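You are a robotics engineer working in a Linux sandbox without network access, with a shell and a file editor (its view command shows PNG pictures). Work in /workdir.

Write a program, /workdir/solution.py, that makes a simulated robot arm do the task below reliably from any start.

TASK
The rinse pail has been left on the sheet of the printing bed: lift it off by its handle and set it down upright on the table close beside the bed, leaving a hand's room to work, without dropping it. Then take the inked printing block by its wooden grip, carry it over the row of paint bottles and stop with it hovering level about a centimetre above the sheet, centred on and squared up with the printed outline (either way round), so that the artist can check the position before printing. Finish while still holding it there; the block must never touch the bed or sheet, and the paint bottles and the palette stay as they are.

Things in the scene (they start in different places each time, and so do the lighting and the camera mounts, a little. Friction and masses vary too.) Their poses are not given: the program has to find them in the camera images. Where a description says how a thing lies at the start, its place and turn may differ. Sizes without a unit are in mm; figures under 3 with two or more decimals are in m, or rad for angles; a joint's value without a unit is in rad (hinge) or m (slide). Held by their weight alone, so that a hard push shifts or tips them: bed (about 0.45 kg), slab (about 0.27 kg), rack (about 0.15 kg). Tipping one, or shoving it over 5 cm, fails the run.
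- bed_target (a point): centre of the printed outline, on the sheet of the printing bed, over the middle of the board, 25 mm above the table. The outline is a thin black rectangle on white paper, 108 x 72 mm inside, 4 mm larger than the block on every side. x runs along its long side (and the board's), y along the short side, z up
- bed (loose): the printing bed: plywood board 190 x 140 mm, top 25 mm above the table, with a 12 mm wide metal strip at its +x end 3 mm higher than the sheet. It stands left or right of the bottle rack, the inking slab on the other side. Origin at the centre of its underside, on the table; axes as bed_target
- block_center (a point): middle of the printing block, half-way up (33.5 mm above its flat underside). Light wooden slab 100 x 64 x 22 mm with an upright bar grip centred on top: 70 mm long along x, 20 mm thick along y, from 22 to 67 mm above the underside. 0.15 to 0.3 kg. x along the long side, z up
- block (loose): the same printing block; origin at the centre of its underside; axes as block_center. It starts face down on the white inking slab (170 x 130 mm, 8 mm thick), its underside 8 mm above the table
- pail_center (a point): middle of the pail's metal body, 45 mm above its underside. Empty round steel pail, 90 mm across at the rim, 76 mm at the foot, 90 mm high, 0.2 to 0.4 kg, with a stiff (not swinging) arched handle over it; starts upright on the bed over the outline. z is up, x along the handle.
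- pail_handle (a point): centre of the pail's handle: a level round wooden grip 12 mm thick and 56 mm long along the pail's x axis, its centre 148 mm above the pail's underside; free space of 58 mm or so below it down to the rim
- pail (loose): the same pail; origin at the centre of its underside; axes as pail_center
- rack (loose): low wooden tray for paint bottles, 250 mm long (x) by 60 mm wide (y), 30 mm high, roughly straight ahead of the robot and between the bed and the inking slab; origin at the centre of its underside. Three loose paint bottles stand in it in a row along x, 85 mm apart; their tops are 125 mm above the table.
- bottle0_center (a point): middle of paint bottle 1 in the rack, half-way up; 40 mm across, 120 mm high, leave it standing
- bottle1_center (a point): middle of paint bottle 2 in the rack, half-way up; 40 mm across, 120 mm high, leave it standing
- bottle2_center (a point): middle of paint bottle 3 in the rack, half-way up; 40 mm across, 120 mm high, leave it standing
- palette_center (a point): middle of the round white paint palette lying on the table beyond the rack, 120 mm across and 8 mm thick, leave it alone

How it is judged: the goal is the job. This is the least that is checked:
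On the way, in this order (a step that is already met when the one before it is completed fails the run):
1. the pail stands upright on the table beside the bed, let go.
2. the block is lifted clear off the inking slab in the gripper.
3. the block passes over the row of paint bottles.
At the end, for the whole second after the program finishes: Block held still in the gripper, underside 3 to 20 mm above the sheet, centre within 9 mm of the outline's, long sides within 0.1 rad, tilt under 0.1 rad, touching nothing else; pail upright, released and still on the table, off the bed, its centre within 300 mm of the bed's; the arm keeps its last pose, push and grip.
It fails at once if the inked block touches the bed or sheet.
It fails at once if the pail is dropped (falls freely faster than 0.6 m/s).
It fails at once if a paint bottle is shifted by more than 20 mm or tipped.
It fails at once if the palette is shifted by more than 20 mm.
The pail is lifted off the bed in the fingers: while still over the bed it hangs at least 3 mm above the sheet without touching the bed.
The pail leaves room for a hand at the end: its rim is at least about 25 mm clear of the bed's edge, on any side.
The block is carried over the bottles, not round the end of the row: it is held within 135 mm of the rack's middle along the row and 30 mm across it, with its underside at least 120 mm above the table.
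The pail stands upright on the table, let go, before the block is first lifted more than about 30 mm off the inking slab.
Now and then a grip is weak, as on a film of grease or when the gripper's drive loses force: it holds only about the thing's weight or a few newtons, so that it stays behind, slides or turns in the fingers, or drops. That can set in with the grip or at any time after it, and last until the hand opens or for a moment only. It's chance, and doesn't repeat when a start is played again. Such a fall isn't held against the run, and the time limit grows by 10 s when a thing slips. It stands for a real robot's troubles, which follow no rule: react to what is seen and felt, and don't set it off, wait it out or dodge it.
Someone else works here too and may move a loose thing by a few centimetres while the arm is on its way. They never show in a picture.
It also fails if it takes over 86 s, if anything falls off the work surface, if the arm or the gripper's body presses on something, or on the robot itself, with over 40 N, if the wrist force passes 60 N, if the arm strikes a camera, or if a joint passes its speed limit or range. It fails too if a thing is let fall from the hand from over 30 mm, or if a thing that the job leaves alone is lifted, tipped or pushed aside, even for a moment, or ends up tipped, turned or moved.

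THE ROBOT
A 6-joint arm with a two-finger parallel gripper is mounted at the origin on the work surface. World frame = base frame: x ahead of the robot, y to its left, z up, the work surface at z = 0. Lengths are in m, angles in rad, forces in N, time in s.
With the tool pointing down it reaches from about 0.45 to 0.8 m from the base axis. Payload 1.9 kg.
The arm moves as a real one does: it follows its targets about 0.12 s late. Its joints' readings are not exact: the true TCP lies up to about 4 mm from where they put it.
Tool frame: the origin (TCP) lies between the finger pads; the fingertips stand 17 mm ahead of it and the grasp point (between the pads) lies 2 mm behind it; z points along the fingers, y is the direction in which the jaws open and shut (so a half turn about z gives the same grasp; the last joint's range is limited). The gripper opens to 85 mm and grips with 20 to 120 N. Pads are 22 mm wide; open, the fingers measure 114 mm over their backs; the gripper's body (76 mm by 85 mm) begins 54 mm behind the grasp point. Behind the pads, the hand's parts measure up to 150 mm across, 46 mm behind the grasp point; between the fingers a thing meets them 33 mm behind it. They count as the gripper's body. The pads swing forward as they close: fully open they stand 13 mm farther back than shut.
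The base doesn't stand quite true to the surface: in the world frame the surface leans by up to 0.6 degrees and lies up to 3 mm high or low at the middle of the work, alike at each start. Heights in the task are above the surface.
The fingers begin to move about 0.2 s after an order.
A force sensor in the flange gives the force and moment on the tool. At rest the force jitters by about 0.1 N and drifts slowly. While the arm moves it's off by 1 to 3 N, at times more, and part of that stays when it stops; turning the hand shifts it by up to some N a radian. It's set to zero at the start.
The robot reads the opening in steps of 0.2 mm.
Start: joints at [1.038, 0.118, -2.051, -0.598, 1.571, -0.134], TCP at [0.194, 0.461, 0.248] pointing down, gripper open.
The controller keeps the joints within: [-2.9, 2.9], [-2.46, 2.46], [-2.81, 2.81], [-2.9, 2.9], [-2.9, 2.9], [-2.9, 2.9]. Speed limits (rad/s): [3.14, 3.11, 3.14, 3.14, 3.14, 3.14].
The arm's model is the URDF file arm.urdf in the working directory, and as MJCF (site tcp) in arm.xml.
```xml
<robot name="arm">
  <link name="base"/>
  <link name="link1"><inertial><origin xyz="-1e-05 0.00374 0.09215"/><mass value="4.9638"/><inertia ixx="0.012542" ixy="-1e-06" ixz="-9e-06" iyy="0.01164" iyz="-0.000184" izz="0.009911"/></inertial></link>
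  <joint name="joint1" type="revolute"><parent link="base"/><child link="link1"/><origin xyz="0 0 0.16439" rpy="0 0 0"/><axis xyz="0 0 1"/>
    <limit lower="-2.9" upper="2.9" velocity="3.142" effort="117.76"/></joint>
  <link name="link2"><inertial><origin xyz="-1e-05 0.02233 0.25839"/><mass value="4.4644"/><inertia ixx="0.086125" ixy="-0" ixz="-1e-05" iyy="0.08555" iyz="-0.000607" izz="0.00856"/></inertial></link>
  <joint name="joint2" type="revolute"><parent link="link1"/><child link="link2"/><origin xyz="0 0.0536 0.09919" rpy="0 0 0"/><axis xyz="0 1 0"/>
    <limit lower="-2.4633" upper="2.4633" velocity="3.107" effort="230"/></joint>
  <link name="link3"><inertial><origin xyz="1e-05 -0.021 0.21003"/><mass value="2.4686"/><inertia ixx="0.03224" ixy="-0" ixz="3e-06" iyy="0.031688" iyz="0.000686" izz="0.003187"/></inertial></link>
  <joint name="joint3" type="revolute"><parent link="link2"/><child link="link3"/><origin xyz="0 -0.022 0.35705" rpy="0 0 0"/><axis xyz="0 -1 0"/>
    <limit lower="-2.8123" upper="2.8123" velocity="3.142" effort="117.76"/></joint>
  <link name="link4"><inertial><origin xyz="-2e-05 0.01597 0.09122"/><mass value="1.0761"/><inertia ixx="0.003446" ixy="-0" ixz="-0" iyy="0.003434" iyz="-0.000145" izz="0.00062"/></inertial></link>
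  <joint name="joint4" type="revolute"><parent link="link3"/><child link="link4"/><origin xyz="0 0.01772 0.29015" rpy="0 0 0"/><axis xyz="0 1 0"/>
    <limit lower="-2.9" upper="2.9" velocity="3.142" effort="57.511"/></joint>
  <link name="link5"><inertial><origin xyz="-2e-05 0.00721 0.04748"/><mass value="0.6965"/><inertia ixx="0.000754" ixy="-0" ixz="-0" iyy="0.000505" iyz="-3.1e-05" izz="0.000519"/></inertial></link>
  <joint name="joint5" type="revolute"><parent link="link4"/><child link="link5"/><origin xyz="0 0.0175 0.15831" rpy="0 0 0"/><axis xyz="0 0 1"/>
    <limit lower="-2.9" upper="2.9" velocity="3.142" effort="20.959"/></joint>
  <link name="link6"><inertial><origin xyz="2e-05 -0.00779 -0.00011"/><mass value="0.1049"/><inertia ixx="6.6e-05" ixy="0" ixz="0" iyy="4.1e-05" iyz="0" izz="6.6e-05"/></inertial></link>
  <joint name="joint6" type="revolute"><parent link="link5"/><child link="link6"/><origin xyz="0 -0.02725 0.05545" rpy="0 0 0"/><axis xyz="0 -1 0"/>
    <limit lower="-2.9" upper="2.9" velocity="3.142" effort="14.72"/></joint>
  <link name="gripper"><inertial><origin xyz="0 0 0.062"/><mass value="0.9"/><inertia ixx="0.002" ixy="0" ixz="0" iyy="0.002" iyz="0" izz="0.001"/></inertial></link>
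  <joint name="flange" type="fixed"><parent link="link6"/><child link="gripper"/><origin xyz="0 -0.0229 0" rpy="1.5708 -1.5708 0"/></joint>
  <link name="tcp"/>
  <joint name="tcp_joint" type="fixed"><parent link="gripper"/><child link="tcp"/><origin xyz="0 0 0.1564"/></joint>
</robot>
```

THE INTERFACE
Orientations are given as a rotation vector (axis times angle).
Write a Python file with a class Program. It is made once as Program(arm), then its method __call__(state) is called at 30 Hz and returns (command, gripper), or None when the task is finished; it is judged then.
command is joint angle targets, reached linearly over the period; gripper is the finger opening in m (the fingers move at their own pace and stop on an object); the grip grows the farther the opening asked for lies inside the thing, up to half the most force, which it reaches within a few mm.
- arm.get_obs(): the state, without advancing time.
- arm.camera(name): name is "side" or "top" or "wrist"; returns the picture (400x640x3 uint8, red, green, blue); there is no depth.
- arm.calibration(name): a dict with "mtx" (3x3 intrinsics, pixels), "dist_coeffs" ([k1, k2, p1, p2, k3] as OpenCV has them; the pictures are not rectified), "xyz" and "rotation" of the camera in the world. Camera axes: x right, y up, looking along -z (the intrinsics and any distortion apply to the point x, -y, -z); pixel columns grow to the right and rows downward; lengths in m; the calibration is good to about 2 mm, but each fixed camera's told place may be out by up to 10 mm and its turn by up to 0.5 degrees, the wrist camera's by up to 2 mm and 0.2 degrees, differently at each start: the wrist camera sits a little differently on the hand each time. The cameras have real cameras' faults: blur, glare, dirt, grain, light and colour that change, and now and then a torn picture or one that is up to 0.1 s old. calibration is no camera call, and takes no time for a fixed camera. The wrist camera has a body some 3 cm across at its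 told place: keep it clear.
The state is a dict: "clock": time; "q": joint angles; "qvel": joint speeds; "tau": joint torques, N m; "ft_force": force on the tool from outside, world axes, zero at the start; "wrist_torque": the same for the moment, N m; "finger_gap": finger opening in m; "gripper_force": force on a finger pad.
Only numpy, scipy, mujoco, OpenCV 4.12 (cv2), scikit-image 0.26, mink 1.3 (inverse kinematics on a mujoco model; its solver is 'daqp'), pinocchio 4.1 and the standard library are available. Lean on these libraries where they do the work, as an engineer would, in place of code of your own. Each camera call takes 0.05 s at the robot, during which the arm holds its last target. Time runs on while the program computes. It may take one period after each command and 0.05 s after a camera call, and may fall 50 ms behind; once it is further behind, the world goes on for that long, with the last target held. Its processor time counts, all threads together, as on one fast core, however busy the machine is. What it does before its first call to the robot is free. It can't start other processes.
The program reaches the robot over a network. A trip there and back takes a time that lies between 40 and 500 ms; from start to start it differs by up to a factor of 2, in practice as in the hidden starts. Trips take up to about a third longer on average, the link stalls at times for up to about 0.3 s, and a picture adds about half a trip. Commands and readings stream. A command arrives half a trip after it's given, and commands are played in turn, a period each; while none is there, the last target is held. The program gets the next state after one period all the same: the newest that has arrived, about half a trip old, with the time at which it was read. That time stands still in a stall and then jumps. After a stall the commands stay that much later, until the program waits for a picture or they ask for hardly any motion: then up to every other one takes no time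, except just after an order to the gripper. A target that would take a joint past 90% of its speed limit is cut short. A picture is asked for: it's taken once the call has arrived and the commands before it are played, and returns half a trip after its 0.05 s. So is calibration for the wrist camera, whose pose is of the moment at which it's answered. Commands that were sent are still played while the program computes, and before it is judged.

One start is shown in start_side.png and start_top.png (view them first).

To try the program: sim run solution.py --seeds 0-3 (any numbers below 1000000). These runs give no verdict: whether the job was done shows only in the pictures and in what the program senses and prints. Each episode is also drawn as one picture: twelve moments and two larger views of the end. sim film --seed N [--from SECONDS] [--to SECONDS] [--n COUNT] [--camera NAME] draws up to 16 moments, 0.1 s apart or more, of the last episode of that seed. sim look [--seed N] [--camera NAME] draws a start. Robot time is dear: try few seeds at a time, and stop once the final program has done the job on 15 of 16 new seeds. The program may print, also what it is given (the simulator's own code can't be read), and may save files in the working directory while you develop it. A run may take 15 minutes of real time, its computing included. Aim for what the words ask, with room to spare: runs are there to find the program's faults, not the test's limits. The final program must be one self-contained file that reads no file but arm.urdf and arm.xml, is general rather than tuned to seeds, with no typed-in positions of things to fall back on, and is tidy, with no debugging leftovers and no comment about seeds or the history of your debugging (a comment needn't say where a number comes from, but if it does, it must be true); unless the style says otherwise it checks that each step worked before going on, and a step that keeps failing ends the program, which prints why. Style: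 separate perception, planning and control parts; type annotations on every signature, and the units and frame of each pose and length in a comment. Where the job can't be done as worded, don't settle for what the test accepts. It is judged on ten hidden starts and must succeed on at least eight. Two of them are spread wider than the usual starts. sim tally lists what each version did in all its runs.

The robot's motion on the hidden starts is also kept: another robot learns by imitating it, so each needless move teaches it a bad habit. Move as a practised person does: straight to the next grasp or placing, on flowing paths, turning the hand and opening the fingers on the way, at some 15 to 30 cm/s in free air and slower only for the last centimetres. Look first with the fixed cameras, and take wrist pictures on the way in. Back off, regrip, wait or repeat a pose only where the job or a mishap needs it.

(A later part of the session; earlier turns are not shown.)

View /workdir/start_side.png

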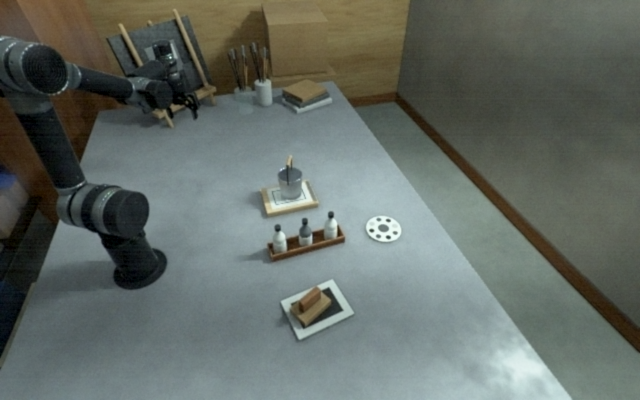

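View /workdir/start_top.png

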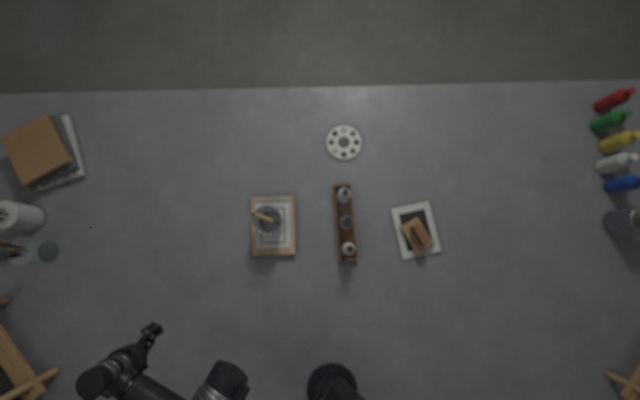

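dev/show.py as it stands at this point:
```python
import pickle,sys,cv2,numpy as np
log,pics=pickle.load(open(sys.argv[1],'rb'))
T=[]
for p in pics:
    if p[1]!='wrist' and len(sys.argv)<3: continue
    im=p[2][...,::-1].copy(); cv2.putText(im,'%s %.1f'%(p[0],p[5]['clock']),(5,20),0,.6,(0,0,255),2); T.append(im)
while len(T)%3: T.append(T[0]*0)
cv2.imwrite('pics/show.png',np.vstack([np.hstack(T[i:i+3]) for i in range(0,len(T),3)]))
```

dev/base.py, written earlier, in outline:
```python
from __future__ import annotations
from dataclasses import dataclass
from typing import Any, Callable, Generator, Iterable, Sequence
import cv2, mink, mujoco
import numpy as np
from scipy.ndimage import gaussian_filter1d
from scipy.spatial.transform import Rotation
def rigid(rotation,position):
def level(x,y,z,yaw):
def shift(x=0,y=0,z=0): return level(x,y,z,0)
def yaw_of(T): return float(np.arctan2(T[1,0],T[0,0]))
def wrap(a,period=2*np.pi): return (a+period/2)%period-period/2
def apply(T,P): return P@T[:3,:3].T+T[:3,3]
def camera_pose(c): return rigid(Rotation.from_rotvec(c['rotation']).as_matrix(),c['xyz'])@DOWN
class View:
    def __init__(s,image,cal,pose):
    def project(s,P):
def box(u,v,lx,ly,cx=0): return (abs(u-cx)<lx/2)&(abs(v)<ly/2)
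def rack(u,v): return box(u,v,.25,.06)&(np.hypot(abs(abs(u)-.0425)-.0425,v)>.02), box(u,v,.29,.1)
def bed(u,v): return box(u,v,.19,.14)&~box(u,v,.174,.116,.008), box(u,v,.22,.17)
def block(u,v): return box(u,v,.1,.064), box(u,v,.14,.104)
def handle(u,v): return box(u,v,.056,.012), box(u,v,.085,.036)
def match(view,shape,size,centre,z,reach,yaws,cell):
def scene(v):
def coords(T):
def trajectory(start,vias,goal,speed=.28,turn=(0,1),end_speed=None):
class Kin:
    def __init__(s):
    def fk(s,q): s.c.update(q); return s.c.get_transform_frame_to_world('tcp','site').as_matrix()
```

```bash
cd /workdir; python dev/show.py data/p1.pkl; cp pics/show.png pics/show1.png; python dev/show.py data/p2.pkl
cat > dev/tr.py <<'E'
import sys,pickle; sys.path.insert(0,'dev')
from base import *
np.set_printoptions(precision=2,suppress=True,linewidth=200)
k=Kin(); log,pics=pickle.load(open(sys.argv[1],'rb'))
a,b,st=float(sys.argv[2]),float(sys.argv[3]),int(sys.argv[4])
for tag,s,(q,g) in log[::st]:
    if a<=s['clock']<=b: print('%-8s %.2f'%(tag,s['clock']),k.fk(s['q'])[:3,3]*1e3,(k.fk(q)[:3,3]-k.fk(s['q'])[:3,3])*1e3,s['ft_force'],s['wrist_torque'],'%.1f %.1f %.1f'%(g*1e3,s['finger_gap']*1e3,s['gripper_force']))
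E
python dev/tr.py data/p0.pkl 2.2 21 3
```

View /workdir/pics/show1.png

View /workdir/pics/show.png

```text
topail   2.24 [495.16 236.66 248.25] [ 45.65 -33.91  -3.09] [-3.21  0.02  0.16] [0.02 0.12 0.01] 85.0 85.0 0.0
topail   2.34 [517.39 220.15 248.13] [ 36.53 -27.13  -3.07] [-2.91  0.88 -0.44] [0.01 0.1  0.01] 85.0 85.0 0.0
topail   2.44 [537.16 205.4  247.91] [ 23.24 -17.21  -2.9 ] [-3.08  0.68 -0.82] [-0.01  0.08  0.  ] 85.0 85.0 0.0
topail   2.54 [551.38 194.66 247.62] [10.58 -7.62 -2.62] [-3.96 -0.17 -0.06] [-0.02  0.09  0.01] 85.0 85.0 0.0
hold     2.64 [559.   188.91 246.91] [ 3.   -1.91 -1.91] [-2.94  0.01 -0.34] [-0.02  0.08  0.02] 85.0 85.0 0.0
hold     2.74 [561.3  187.28 246.11] [ 0.7  -0.28 -1.11] [-3.59  0.24 -0.64] [0.   0.12 0.01] 85.0 85.0 0.0
down     2.84 [561.5  187.25 245.74] [ 0.5  -0.25 -0.74] [-3.65  0.26 -0.27] [0.01 0.14 0.01] 85.0 85.0 0.0
down     3.24 [561.84 187.32 245.1 ] [-0.04 -0.48 -0.99] [-3.57  0.33 -0.21] [0.01 0.11 0.01] 85.0 85.0 0.0
down     3.34 [561.85 187.32 245.03] [-1.54 -1.63 -7.36] [-3.48  0.18 -0.1 ] [0.01 0.12 0.  ] 85.0 85.0 0.0
down     3.44 [561.93 187.07 244.62] [ -4.55  -3.67 -20.68] [-3.59  0.37  0.18] [0.02 0.13 0.02] 85.0 85.0 0.0
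down     3.54 [562.06 186.18 240.86] [ -7.2   -4.74 -32.34] [-3.    0.34  0.64] [0.03 0.11 0.01] 85.0 85.0 0.0
down     3.64 [559.2  184.05 228.08] [ -5.58  -3.57 -31.46] [-3.96  0.01 -0.38] [0.01 0.13 0.01] 85.0 85.0 0.0
down     3.74 [555.94 181.87 211.97] [ -2.81  -1.78 -24.22] [-4.31 -0.22 -0.16] [0.01 0.16 0.  ] 85.0 85.0 0.0
down     3.84 [554.1  180.59 198.71] [ -1.09  -0.59 -17.55] [-3.87  0.   -0.  ] [0.   0.15 0.01] 85.0 85.0 0.0
down     3.94 [553.52 180.09 189.26] [ -0.52  -0.09 -13.32] [-4.31  0.43 -0.62] [0.01 0.14 0.  ] 85.0 85.0 0.0
down     4.04 [553.44 180.   182.42] [ -0.44  -0.   -10.63] [-3.88  0.29  0.38] [0.01 0.14 0.01] 85.0 85.0 0.0
down     4.14 [553.35 179.99 177.  ] [-0.35  0.01 -6.  ] [-3.94 -0.47  0.01] [0.02 0.13 0.01] 85.0 85.0 0.0
hold     4.24 [553.13 179.94 172.61] [-0.13  0.06 -1.61] [-3.67 -0.27  0.44] [-0.    0.14  0.02] 85.0 85.0 0.0
hold     4.34 [552.94 179.91 170.87] [0.06 0.09 0.13] [-3.93 -0.03 -0.38] [0.   0.13 0.02] 85.0 85.0 0.0
close    4.60 [553.21 179.95 171.14] [-0.21  0.05 -0.14] [-3.8   0.13 -0.15] [0.01 0.15 0.01] 0.0 85.0 0.0
close    4.70 [553.19 179.95 171.11] [-0.19  0.05 -0.11] [-4.04  0.16  0.08] [0.   0.13 0.01] 0.0 85.0 0.0
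close    4.80 [552.99 179.91 170.91] [0.01 0.09 0.09] [-3.82  0.07 -0.27] [0.   0.14 0.02] 0.0 85.0 0.0
close    4.90 [552.97 179.91 170.89] [0.03 0.09 0.11] [-3.82  0.11 -0.22] [0.   0.14 0.01] 0.0 72.7 0.0
close    5.00 [552.97 179.91 170.9 ] [0.03 0.09 0.1 ] [-4.04  0.08  0.  ] [0.   0.13 0.02] 0.0 58.6 0.0
close    5.10 [552.97 179.91 170.89] [0.03 0.09 0.11] [-3.93 -0.09 -0.19] [-0.01  0.14  0.01] 0.0 43.5 0.0
close    5.20 [552.97 179.91 170.89] [0.03 0.09 0.11] [-4.09  0.04 -0.36] [-0.    0.13  0.01] 0.0 27.7 0.0
close    5.30 [552.97 179.92 170.9 ] [0.03 0.08 0.1 ] [-4.    0.16 -0.11] [0.01 0.1  0.02] 0.0 11.9 0.9
close    5.40 [553.13 179.95 171.08] [-0.13  0.05 -0.08] [-5.55  0.21  2.29] [0.01 0.43 0.02] 0.0 9.7 58.5
close    5.50 [553.13 179.95 171.08] [-0.13  0.05 -0.08] [-5.62  0.03  2.18] [0.   0.43 0.01] 0.0 9.7 58.5
close    5.60 [553.13 179.95 171.09] [-0.13  0.05 -0.09] [-5.62 -0.26  2.28] [0.01 0.42 0.02] 0.0 9.7 58.5
close    5.70 [553.13 179.95 171.08] [-0.13  0.05 -0.08] [-5.69  0.25  2.4 ] [0.   0.42 0.02] 0.0 9.7 58.5
carry    5.95 [553.13 179.95 171.08] [-0.13  0.05  0.26] [-5.37  0.01  2.4 ] [0.   0.42 0.02] 0.0 9.7 58.5
carry    6.05 [553.13 179.95 171.08] [-0.13  0.05  4.49] [-5.52 -0.09  2.56] [0.01 0.43 0.01] 0.0 9.7 58.5
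carry    6.15 [553.13 179.95 171.08] [ 0.02  0.66 16.34] [-5.24 -0.06  2.32] [0.01 0.43 0.01] 0.0 9.7 58.5
carry    6.25 [551.33 179.58 171.23] [ 4.24 10.65 32.07] [-4.2  -0.02 -4.48] [0.01 0.13 0.01] 0.0 9.7 58.4
carry    6.35 [550.41 179.4  179.82] [10.97 33.99 33.57] [-4.61 -0.54 -4.14] [-0.04  0.18  0.01] 0.0 9.7 58.4
carry    6.45 [554.27 185.89 196.43] [13.85 54.33 20.63] [-4.52 -1.88 -3.23] [-0.25  0.17  0.  ] 0.0 9.7 58.4
carry    6.55 [560.95 205.65 211.19] [13.98 61.7   6.44] [-5.22 -2.   -2.74] [-0.12  0.16  0.01] 0.0 9.7 58.5
carry    6.65 [568.24 231.89 218.44] [13.49 62.58 -2.13] [-3.08 -0.82 -2.54] [-0.03  0.11  0.01] 0.0 9.7 58.5
carry    6.75 [574.72 259.04 218.68] [13.72 62.18 -6.01] [-3.86 -0.58 -2.63] [-0.01  0.15  0.02] 0.0 9.7 58.5
carry    6.85 [581.45 286.16 217.02] [ 12.79  58.12 -10.88] [-3.01 -0.48 -2.05] [-0.01  0.14  0.01] 0.0 9.7 58.5
carry    6.95 [588.41 312.9  213.86] [  9.81  47.23 -16.49] [-4.32 -0.17 -2.1 ] [0.01 0.14 0.02] 0.0 9.7 58.5
carry    7.05 [594.51 336.67 207.88] [  5.96  32.44 -20.52] [-3.73 -0.02 -2.  ] [0.09 0.11 0.02] 0.0 9.7 58.5
carry    7.15 [598.64 353.93 199.08] [  2.74  18.79 -21.14] [-3.3   0.85 -1.52] [0.1  0.07 0.03] 0.0 9.7 58.5
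carry    7.25 [599.86 363.61 187.6 ] [  1.69   9.8  -17.19] [-4.18  0.19 -4.04] [0.03 0.15 0.02] 0.0 9.7 58.5
carry    7.35 [601.09 368.82 178.13] [  0.46   4.61 -13.36] [-3.42  0.27 -2.57] [0.05 0.12 0.  ] 0.0 9.7 58.5
carry    7.45 [602.53 371.48 172.24] [ -0.98   1.94 -11.81] [-3.71  0.01 -3.14] [-0.01  0.12  0.02] 0.0 9.7 58.5
carry    7.55 [603.24 372.66 167.82] [ -1.69   0.77 -11.3 ] [-3.45  0.43 -2.44] [0.02 0.11 0.01] 0.0 9.7 58.5
carry    7.65 [602.49 372.88 162.45] [-0.94  0.54 -8.21] [-3.95 -0.23 -2.82] [-0.01  0.14  0.  ] 0.0 9.7 58.5
hold     7.75 [602.03 373.1  157.91] [-0.48  0.32 -3.91] [-3.98  0.21 -2.94] [-0.    0.13  0.01] 0.0 9.7 58.5
hold     7.85 [601.7  373.23 154.82] [-0.14  0.2  -0.82] [-3.6  -0.02 -2.91] [-0.    0.13  0.01] 0.0 9.7 58.5
hold     7.95 [601.61 373.34 154.09] [-0.05  0.08 -0.09] [-3.58  0.13 -2.75] [-0.    0.13  0.01] 0.0 9.7 58.5
touch    8.05 [601.67 373.45 154.21] [-0.11 -0.02 -0.51] [-3.51  0.27 -2.75] [0.   0.13 0.01] 0.0 9.7 58.5
touch    8.30 [601.65 373.48 154.21] [-0.1  -0.05 -1.41] [-3.42  0.07 -2.77] [0.   0.13 0.01] 0.0 9.7 58.5
touch    8.40 [601.69 373.5  154.17] [-0.13 -0.08 -2.27] [-3.7  -0.12 -2.38] [-0.01  0.13  0.01] 0.0 9.7 58.5
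touch    8.50 [601.64 373.47 153.26] [-0.08 -0.04 -2.26] [-3.38  0.24 -2.61] [-0.    0.12  0.01] 0.0 9.7 58.5
touch    8.60 [601.53 373.41 152.03] [ 0.03  0.01 -1.93] [-3.66 -0.11 -2.78] [-0.01  0.13  0.01] 0.0 9.7 58.5
touch    8.70 [601.53 373.42 151.06] [ 0.03  0.01 -1.86] [-3.8  -0.03 -2.65] [-0.01  0.14  0.01] 0.0 9.7 58.5
touch    8.80 [601.55 373.43 150.2 ] [ 0.01 -0.01 -1.9 ] [-3.62  0.02 -2.71] [0.   0.13 0.01] 0.0 9.7 58.5
touch    8.90 [601.55 373.43 149.31] [ 0.01 -0.   -1.91] [-4.01  0.01 -2.87] [-0.    0.13  0.01] 0.0 9.7 58.5
touch    9.00 [601.55 373.43 148.41] [ 0.   -0.01 -1.91] [-4.05 -0.22 -2.5 ] [-0.    0.14  0.  ] 0.0 9.7 58.5
touch    9.10 [601.54 373.44 147.51] [ 0.01 -0.01 -1.91] [-4.23 -0.03 -2.71] [-0.01  0.14  0.01] 0.0 9.7 58.5
touch    9.20 [601.55 373.42 146.6 ] [ 0.01  0.   -1.9 ] [-3.94 -0.26 -2.65] [-0.01  0.14  0.02] 0.0 9.7 58.5
touch    9.30 [601.55 373.43 145.71] [ 0.   -0.   -1.91] [-3.88 -0.19 -2.46] [-0.    0.13  0.01] 0.0 9.7 58.5
touch    9.40 [601.89 373.63 145.5 ] [-0.34 -0.2  -2.6 ] [-4.68 -0.08  1.49] [-0.03  0.27  0.01] 0.0 9.7 58.9
touched  9.50 [602.23 373.79 145.37] [-0.68 -0.36 -2.77] [-5.57 -0.45  4.76] [-0.09  0.38  0.  ] 0.0 9.7 59.3
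touched  9.60 [602.62 373.97 145.31] [-1.07 -0.54 -2.71] [-5.91 -1.18  8.85] [-0.2   0.52  0.01] 0.0 9.7 59.7
touched  9.70 [602.8  374.06 145.32] [-1.25 -0.63 -2.72] [-6.23 -1.39  9.07] [-0.22  0.54  0.01] 0.0 9.7 59.7
open     9.80 [602.8  374.07 145.32] [-1.25 -0.64 -2.72] [-6.13 -1.13  8.54] [-0.22  0.53  0.02] 85.0 9.7 59.7
open     9.90 [602.81 374.06 145.32] [-1.25 -0.63 -2.72] [-6.22 -1.17  8.59] [-0.21  0.54  0.01] 85.0 9.7 59.7
open     10.00 [602.8  374.07 145.32] [-1.25 -0.64 -2.72] [-6.04 -1.43  8.68] [-0.22  0.54  0.01] 85.0 9.7 59.7
open     10.10 [602.4  373.86 144.35] [-0.85 -0.43 -1.75] [-3.67 -0.08  0.81] [0.   0.14 0.01] 85.0 18.0 0.0
open     10.20 [601.78 373.54 142.75] [-0.23 -0.12 -0.15] [-3.8  -0.09  0.08] [-0.01  0.13  0.01] 85.0 32.9 0.0
open     10.30 [601.73 373.53 142.55] [-0.17 -0.1   0.05] [-3.67 -0.26  0.46] [-0.    0.13  0.01] 85.0 48.0 0.0
open     10.40 [601.73 373.52 142.56] [-0.18 -0.1   0.04] [-3.7  -0.08  0.19] [0.   0.13 0.02] 85.0 62.7 0.0
toblock  10.50 [601.73 373.53 142.55] [-0.18 -0.1   0.16] [-3.6   0.02  0.39] [-0.    0.13  0.01] 85.0 76.4 0.0
toblock  10.60 [601.73 373.52 142.56] [-0.18 -0.1   2.83] [-3.35 -0.03  0.54] [-0.    0.13  0.01] 85.0 85.0 0.0
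toblock  10.70 [601.68 373.51 142.51] [-0.13 -0.08 11.74] [-3.28 -0.04  0.71] [0.   0.12 0.01] 85.0 85.0 0.0
toblock  10.80 [600.32 372.81 141.21] [ 1.23  0.19 30.32] [-3.89 -0.16 -0.37] [0.01 0.12 0.01] 85.0 85.0 0.0
toblock  10.90 [598.7  372.01 145.97] [ 2.77 -7.93 47.54] [-3.43 -0.2  -2.22] [0.   0.12 0.01] 85.0 85.0 0.0
toblock  11.00 [599.15 372.23 163.3 ] [  2.13 -30.02  46.54] [-3.34  0.11 -1.75] [0.02 0.1  0.01] 85.0 85.0 0.0
toblock  11.10 [598.47 368.01 185.74] [  2.57 -51.86  34.04] [-4.21  0.68 -1.82] [0.11 0.16 0.01] 85.0 85.0 0.0
toblock  11.20 [600.13 351.01 207.32] [  0.66 -62.06  19.02] [-4.64  2.    0.11] [0.07 0.12 0.01] 85.0 85.0 0.0
toblock  11.30 [600.13 325.57 219.04] [  0.42 -64.23  11.89] [-4.41  0.11  0.72] [0.03 0.14 0.  ] 85.0 85.0 0.0
toblock  11.40 [599.38 297.92 225.13] [  0.93 -64.37   9.07] [-3.72 -0.03 -0.31] [0.01 0.13 0.01] 85.0 85.0 0.0
toblock  11.50 [598.49 269.89 228.89] [  1.57 -64.25   7.62] [-3.69  0.36 -1.79] [0.02 0.13 0.01] 85.0 85.0 0.0
toblock  11.60 [598.51 242.1  232.42] [  1.3  -64.41   5.66] [-3.93  0.47  0.15] [0.03 0.13 0.01] 85.0 85.0 0.0
toblock  11.70 [598.44 214.23 234.91] [  1.11 -64.52   4.16] [-3.11  0.08  0.13] [0.03 0.08 0.01] 85.0 85.0 0.0
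toblock  11.80 [598.36 186.27 236.59] [  0.94 -64.56   3.01] [-2.25  0.83  0.23] [0.04 0.06 0.  ] 85.0 85.0 0.0
toblock  11.90 [598.3  158.32 237.69] [  0.76 -64.61   2.03] [-0.77  0.21 -0.31] [ 0.02  0.03 -0.  ] 85.0 85.0 0.0
toblock  12.00 [598.23 130.36 238.29] [  0.57 -64.64   1.21] [-0.38 -0.09 -0.74] [ 0.02  0.02 -0.  ] 85.0 85.0 0.0
toblock  12.10 [598.17 102.39 238.49] [  0.39 -64.66   0.49] [ 0.06  0.43 -0.71] [ 0.02 -0.   -0.01] 85.0 85.0 0.0
toblock  12.20 [598.1   74.42 238.33] [  0.2  -64.68  -0.2 ] [ 1.02 -0.21  1.04] [ 0.03 -0.03 -0.01] 85.0 85.0 0.0
toblock  12.30 [598.04  46.45 237.86] [  0.01 -64.68  -0.96] [ 1.33  0.37 -0.58] [ 0.   -0.05 -0.01] 85.0 85.0 0.0
toblock  12.40 [597.98  18.49 237.07] [ -0.18 -64.67  -1.85] [ 1.55  0.27 -0.97] [-0.   -0.08 -0.02] 85.0 85.0 0.0
toblock  12.50 [597.9   -9.46 236.51] [ -0.34 -64.63  -3.51] [ 3.11  0.23 -0.57] [-0.03 -0.12 -0.03] 85.0 85.0 0.0
toblock  12.60 [597.6  -37.34 236.71] [ -0.3  -64.59  -6.6 ] [ 4.47 -0.42  1.  ] [-0.04 -0.14 -0.03] 85.0 85.0 0.0
toblock  12.70 [596.11 -64.9  233.35] [  0.94 -64.77  -7.01] [ 4.22 -2.67 -0.13] [-0.05 -0.15 -0.04] 85.0 85.0 0.0
toblock  12.80 [595.77 -92.56 230.05] [  1.04 -64.65  -8.67] [ 4.52 -1.77  0.04] [-0.07 -0.18 -0.05] 85.0 85.0 0.0
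toblock  12.90 [ 595.89 -120.26  226.62] [  0.67 -64.13 -11.92] [ 5.1  -2.65 -0.41] [-0.1  -0.18 -0.05] 85.0 85.0 0.0
toblock  13.00 [ 595.92 -147.76  221.96] [  0.41 -62.9  -16.74] [ 6.01 -3.69  0.45] [-0.09 -0.2  -0.05] 85.0 85.0 0.0
toblock  13.10 [ 595.98 -174.93  215.69] [  0.15 -59.07 -25.24] [ 6.15 -2.64 -0.37] [-0.11 -0.2  -0.06] 85.0 85.0 0.0
toblock  13.20 [ 596.12 -201.33  206.89] [ -0.11 -45.34 -37.88] [ 5.75 -3.84  0.92] [-0.14 -0.2  -0.05] 85.0 85.0 0.0
toblock  13.30 [ 596.43 -225.09  193.53] [ -0.43 -22.91 -43.49] [ 6.63 -4.7   0.24] [-0.18 -0.2  -0.06] 85.0 85.0 0.0
toblock  13.40 [ 597.28 -240.49  174.69] [ -1.28  -7.51 -35.54] [ 5.92 -4.95  0.3 ] [-0.21 -0.18 -0.05] 85.0 85.0 0.0
toblock  13.50 [ 597.53 -244.61  155.25] [ -1.53  -3.39 -19.84] [ 5.92 -4.06 -0.33] [-0.15 -0.21 -0.06] 85.0 85.0 0.0
hold     13.60 [ 596.84 -244.34  141.65] [-0.84 -3.66 -6.65] [ 5.9  -4.11 -0.93] [-0.14 -0.2  -0.06] 85.0 85.0 0.0
hold     13.70 [ 597.07 -244.83  136.93] [-1.07 -3.17 -1.93] [ 6.15 -4.02 -0.18] [-0.13 -0.2  -0.06] 85.0 85.0 0.0
hold     13.80 [ 597.14 -246.04  136.59] [-1.14 -1.96 -1.59] [ 5.99 -4.13  0.39] [-0.13 -0.22 -0.06] 85.0 85.0 0.0
down     14.51 [ 596.   -248.03  135.05] [-0.02  0.03 -0.31] [ 5.97 -3.57  0.46] [-0.12 -0.2  -0.06] 85.0 85.0 0.0
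down     14.61 [ 596.   -248.02  135.03] [-0.27  0.02 -4.55] [ 5.88 -3.86  0.36] [-0.12 -0.2  -0.06] 85.0 85.0 0.0
down     14.71 [ 596.08 -248.06  134.8 ] [ -0.99   0.06 -16.26] [ 5.92 -3.83  0.49] [-0.12 -0.19 -0.06] 85.0 85.0 0.0
down     14.81 [ 596.33 -248.19  131.81] [ -1.89   0.19 -30.14] [ 6.34 -3.71  1.79] [-0.13 -0.21 -0.06] 85.0 85.0 0.0
down     14.91 [ 595.95 -248.29  121.39] [ -1.81   0.29 -33.8 ] [ 5.31 -4.58  0.49] [-0.13 -0.2  -0.06] 85.0 85.0 0.0
down     15.01 [ 594.73 -248.11  104.65] [ -0.7    0.11 -27.49] [ 5.36 -4.23  0.09] [-0.12 -0.2  -0.05] 85.0 85.0 0.0
down     15.11 [ 593.63 -247.76   88.72] [  0.38  -0.24 -19.29] [ 5.41 -3.3   0.24] [-0.13 -0.18 -0.05] 85.0 85.0 0.0
down     15.21 [ 593.36 -247.74   77.37] [  0.64  -0.26 -13.74] [ 5.49 -3.95  0.19] [-0.11 -0.19 -0.05] 85.0 85.0 0.0
down     15.31 [ 593.68 -247.91   69.88] [  0.32  -0.09 -11.19] [ 5.44 -3.79 -0.12] [-0.12 -0.19 -0.05] 85.0 85.0 0.0
down     15.41 [ 593.96 -248.06   64.39] [ 0.04  0.06 -8.25] [ 5.6  -3.98  0.57] [-0.12 -0.18 -0.05] 85.0 85.0 0.0
hold     15.51 [ 594.06 -248.12   59.69] [-0.06  0.12 -3.69] [ 5.6  -3.88  0.19] [-0.12 -0.19 -0.04] 85.0 85.0 0.0
hold     15.61 [ 593.85 -248.     56.4 ] [ 0.15  0.   -0.4 ] [ 5.99 -3.79  0.02] [-0.11 -0.2  -0.05] 85.0 85.0 0.0
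close    15.71 [ 593.89 -248.02   55.93] [0.11 0.02 0.07] [ 6.48 -3.33  0.62] [-0.11 -0.22 -0.06] 0.0 85.0 0.0
close    15.96 [ 593.96 -248.05   56.  ] [0.04 0.05 0.  ] [ 6.19 -3.51  0.24] [-0.11 -0.22 -0.06] 0.0 85.0 0.0
close    16.06 [ 593.96 -248.05   55.99] [0.04 0.05 0.01] [ 6.42 -3.51  0.1 ] [-0.11 -0.2  -0.05] 0.0 85.0 0.0
close    16.16 [ 593.96 -248.05   56.  ] [ 0.04  0.05 -0.  ] [ 6.31 -3.26  0.01] [-0.11 -0.21 -0.06] 0.0 81.7 0.0
close    16.26 [ 593.96 -248.05   55.99] [0.04 0.05 0.01] [ 6.35 -3.3   0.2 ] [-0.12 -0.21 -0.06] 0.0 68.1 0.0
close    16.36 [ 593.95 -248.06   55.99] [0.05 0.06 0.01] [ 6.36 -3.3   0.3 ] [-0.11 -0.2  -0.06] 0.0 53.6 0.0
close    16.46 [ 593.96 -248.05   56.  ] [ 0.04  0.05 -0.  ] [ 6.31 -3.59  0.28] [-0.11 -0.2  -0.05] 0.0 38.3 0.0
close    16.56 [ 593.96 -248.05   55.99] [0.04 0.05 0.01] [ 6.13 -3.56  0.18] [-0.1  -0.21 -0.06] 0.0 22.3 0.0
close    16.66 [ 594.11 -248.14   56.18] [-0.11  0.14 -0.18] [ 5.96 -3.27  0.14] [-0.1  -0.18 -0.06] 0.0 19.2 59.7
close    16.76 [ 594.11 -248.14   56.18] [-0.11  0.14 -0.18] [ 5.81 -3.19  0.24] [-0.13 -0.17 -0.05] 0.0 19.2 59.7
close    16.86 [ 594.11 -248.13   56.17] [-0.11  0.13 -0.17] [ 5.87 -3.4   0.29] [-0.14 -0.17 -0.06] 0.0 19.2 59.7
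close    16.96 [ 594.11 -248.14   56.17] [-0.11  0.14 -0.17] [ 5.8  -3.33  0.23] [-0.14 -0.16 -0.05] 0.0 19.2 59.7
carry    17.06 [ 594.1  -248.14   56.17] [-0.1   0.14 -0.17] [ 5.89 -3.19  0.36] [-0.14 -0.17 -0.06] 0.0 19.2 59.7
carry    17.31 [ 594.1  -248.14   56.16] [-0.1   0.14  1.15] [ 5.7  -3.4   0.12] [-0.14 -0.18 -0.06] 0.0 19.2 59.7
carry    17.41 [ 594.11 -248.13   56.18] [-0.11  0.13  7.56] [ 6.11 -3.31  0.1 ] [-0.14 -0.17 -0.06] 0.0 19.2 59.7
carry    17.51 [ 594.   -248.09   56.18] [ 0.    0.09 22.14] [ 6.47 -4.07 -0.07] [-0.26 -0.31 -0.05] 0.0 19.2 59.6
carry    17.61 [ 592.77 -247.42   59.32] [ 1.23 -0.55 41.53] [ 5.6  -2.84 -4.02] [-0.11 -0.18 -0.05] 0.0 19.2 59.3
carry    17.71 [ 592.21 -247.11   72.46] [ 1.7   0.81 55.75] [ 5.03 -3.65 -3.28] [-0.13 -0.22 -0.05] 0.0 19.2 59.3
carry    17.81 [ 590.95 -246.42   92.54] [ 2.54  7.57 62.43] [ 5.62 -3.85 -3.56] [-0.12 -0.19 -0.06] 0.0 19.2 59.3
carry    17.91 [ 590.79 -246.31  119.42] [ 1.9  21.95 59.2 ] [ 6.05 -3.65 -2.85] [-0.18 -0.21 -0.06] 0.0 19.2 59.3
carry    18.01 [ 590.45 -242.16  147.44] [ 1.11 38.21 50.01] [ 5.67 -4.82 -2.57] [-0.24 -0.22 -0.06] 0.0 19.2 59.3
carry    18.11 [ 589.98 -229.68  172.22] [ 0.24 49.87 39.12] [ 5.6  -5.02 -2.86] [-0.22 -0.18 -0.06] 0.0 19.2 59.3
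carry    18.21 [ 590.84 -211.29  194.32] [-2.07 57.59 26.84] [ 5.51 -5.87 -1.96] [-0.22 -0.23 -0.06] 0.0 19.2 59.3
carry    18.31 [ 590.11 -187.85  209.76] [-2.84 61.27 18.09] [ 6.3  -5.98 -1.39] [-0.21 -0.2  -0.06] 0.0 19.2 59.3
carry    18.41 [ 588.64 -161.81  219.92] [-2.9  62.83 12.26] [ 6.21 -5.71 -1.09] [-0.21 -0.22 -0.07] 0.0 19.2 59.3
carry    18.51 [ 587.25 -134.73  226.98] [-3.05 63.58  7.71] [ 6.45 -5.9  -2.03] [-0.22 -0.22 -0.07] 0.0 19.2 59.3
carry    18.61 [ 585.86 -107.12  231.64] [-3.21 63.9   4.15] [ 6.23 -5.4  -2.22] [-0.22 -0.22 -0.08] 0.0 19.2 59.3
carry    18.71 [584.46 -79.27 234.4 ] [-3.36 64.01  1.45] [ 7.2  -6.31 -1.52] [-0.23 -0.22 -0.08] 0.0 19.2 59.3
carry    18.81 [582.85 -51.29 235.5 ] [-3.29 63.97 -0.26] [ 7.93 -5.7  -1.46] [-0.24 -0.25 -0.08] 0.0 19.2 59.3
carry    18.91 [580.82 -23.23 235.04] [-2.82 63.83 -1.14] [ 7.82 -7.75 -1.89] [-0.26 -0.26 -0.09] 0.0 19.2 59.3
carry    19.01 [578.81   4.76 233.85] [-2.35 63.7  -2.22] [ 6.77 -8.53 -2.75] [-0.27 -0.23 -0.1 ] 0.0 19.2 59.3
carry    19.11 [577.45  32.63 233.16] [-2.53 63.56 -5.09] [ 6.9  -8.71 -2.26] [-0.28 -0.25 -0.1 ] 0.0 19.2 59.3
carry    19.21 [576.23  60.44 233.35] [ -2.82  63.14 -10.75] [ 7.21 -8.56 -0.77] [-0.3  -0.28 -0.1 ] 0.0 19.2 59.3
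carry    19.31 [574.16  88.12 229.79] [ -2.22  61.95 -15.85] [ 6.42 -9.27 -1.76] [-0.3  -0.24 -0.1 ] 0.0 19.2 59.3
carry    19.41 [571.6  115.38 223.1 ] [ -0.94  57.75 -23.91] [ 7.15 -9.17 -2.5 ] [-0.3  -0.25 -0.1 ] 0.0 19.2 59.3
carry    19.51 [570.36 141.85 215.  ] [ -0.32  42.27 -36.64] [ 7.55 -9.63 -1.03] [-0.29 -0.25 -0.11] 0.0 19.2 59.3
carry    19.61 [570.45 165.33 202.88] [ -0.45  19.67 -41.5 ] [ 7.54 -7.59 -1.9 ] [-0.19 -0.24 -0.11] 0.0 19.2 59.3
carry    19.71 [571.32 179.13 185.19] [ -1.32   5.87 -32.61] [ 7.38 -8.16 -1.2 ] [-0.18 -0.28 -0.12] 0.0 19.2 59.3
carry    19.81 [569.94 181.98 165.6 ] [  0.06   3.02 -15.51] [ 7.32 -9.27 -3.12] [-0.29 -0.23 -0.11] 0.0 19.2 59.3
hold     19.91 [569.43 181.93 154.27] [ 0.57  3.07 -4.27] [ 7.26 -9.69 -2.49] [-0.32 -0.24 -0.11] 0.0 19.2 59.3
hold     20.01 [570.2  182.37 151.34] [-0.2   2.63 -1.34] [ 7.12 -9.24 -2.09] [-0.32 -0.25 -0.11] 0.0 19.2 59.3
down     20.11 [570.62 183.33 151.54] [-0.62  1.67 -1.54] [ 7.6  -9.54 -1.54] [-0.32 -0.24 -0.11] 0.0 19.2 59.3
down     20.37 [570.28 184.79 150.79] [-0.28  0.21 -1.71] [ 7.14 -9.98 -1.47] [-0.34 -0.24 -0.11] 0.0 19.2 59.3
down     20.47 [570.02 184.92 150.27] [-0.02  0.08 -7.9 ] [ 7.5  -9.89 -1.86] [-0.33 -0.26 -0.11] 0.0 19.2 59.3
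down     20.57 [570.23 185.05 149.49] [ -0.23  -0.05 -19.53] [ 7.54 -9.57 -1.29] [-0.32 -0.25 -0.11] 0.0 19.2 59.3
down     20.67 [570.75 185.2  144.42] [ -0.75  -0.2  -22.74] [ 7.62 -9.15 -1.  ] [-0.31 -0.25 -0.11] 0.0 19.2 59.3
down     20.77 [570.3  185.1  132.51] [ -0.3   -0.1  -12.49] [ 6.83 -9.09 -1.99] [-0.3  -0.25 -0.11] 0.0 19.2 59.3
hold     20.87 [569.14 184.86 121.59] [ 0.86  0.14 -1.59] [ 7.31 -9.34 -2.85] [-0.32 -0.24 -0.11] 0.0 19.2 59.3
hold     20.97 [569.16 184.87 118.59] [0.84 0.13 1.41] [ 7.36 -9.33 -2.51] [-0.3  -0.25 -0.11] 0.0 19.2 59.3
```

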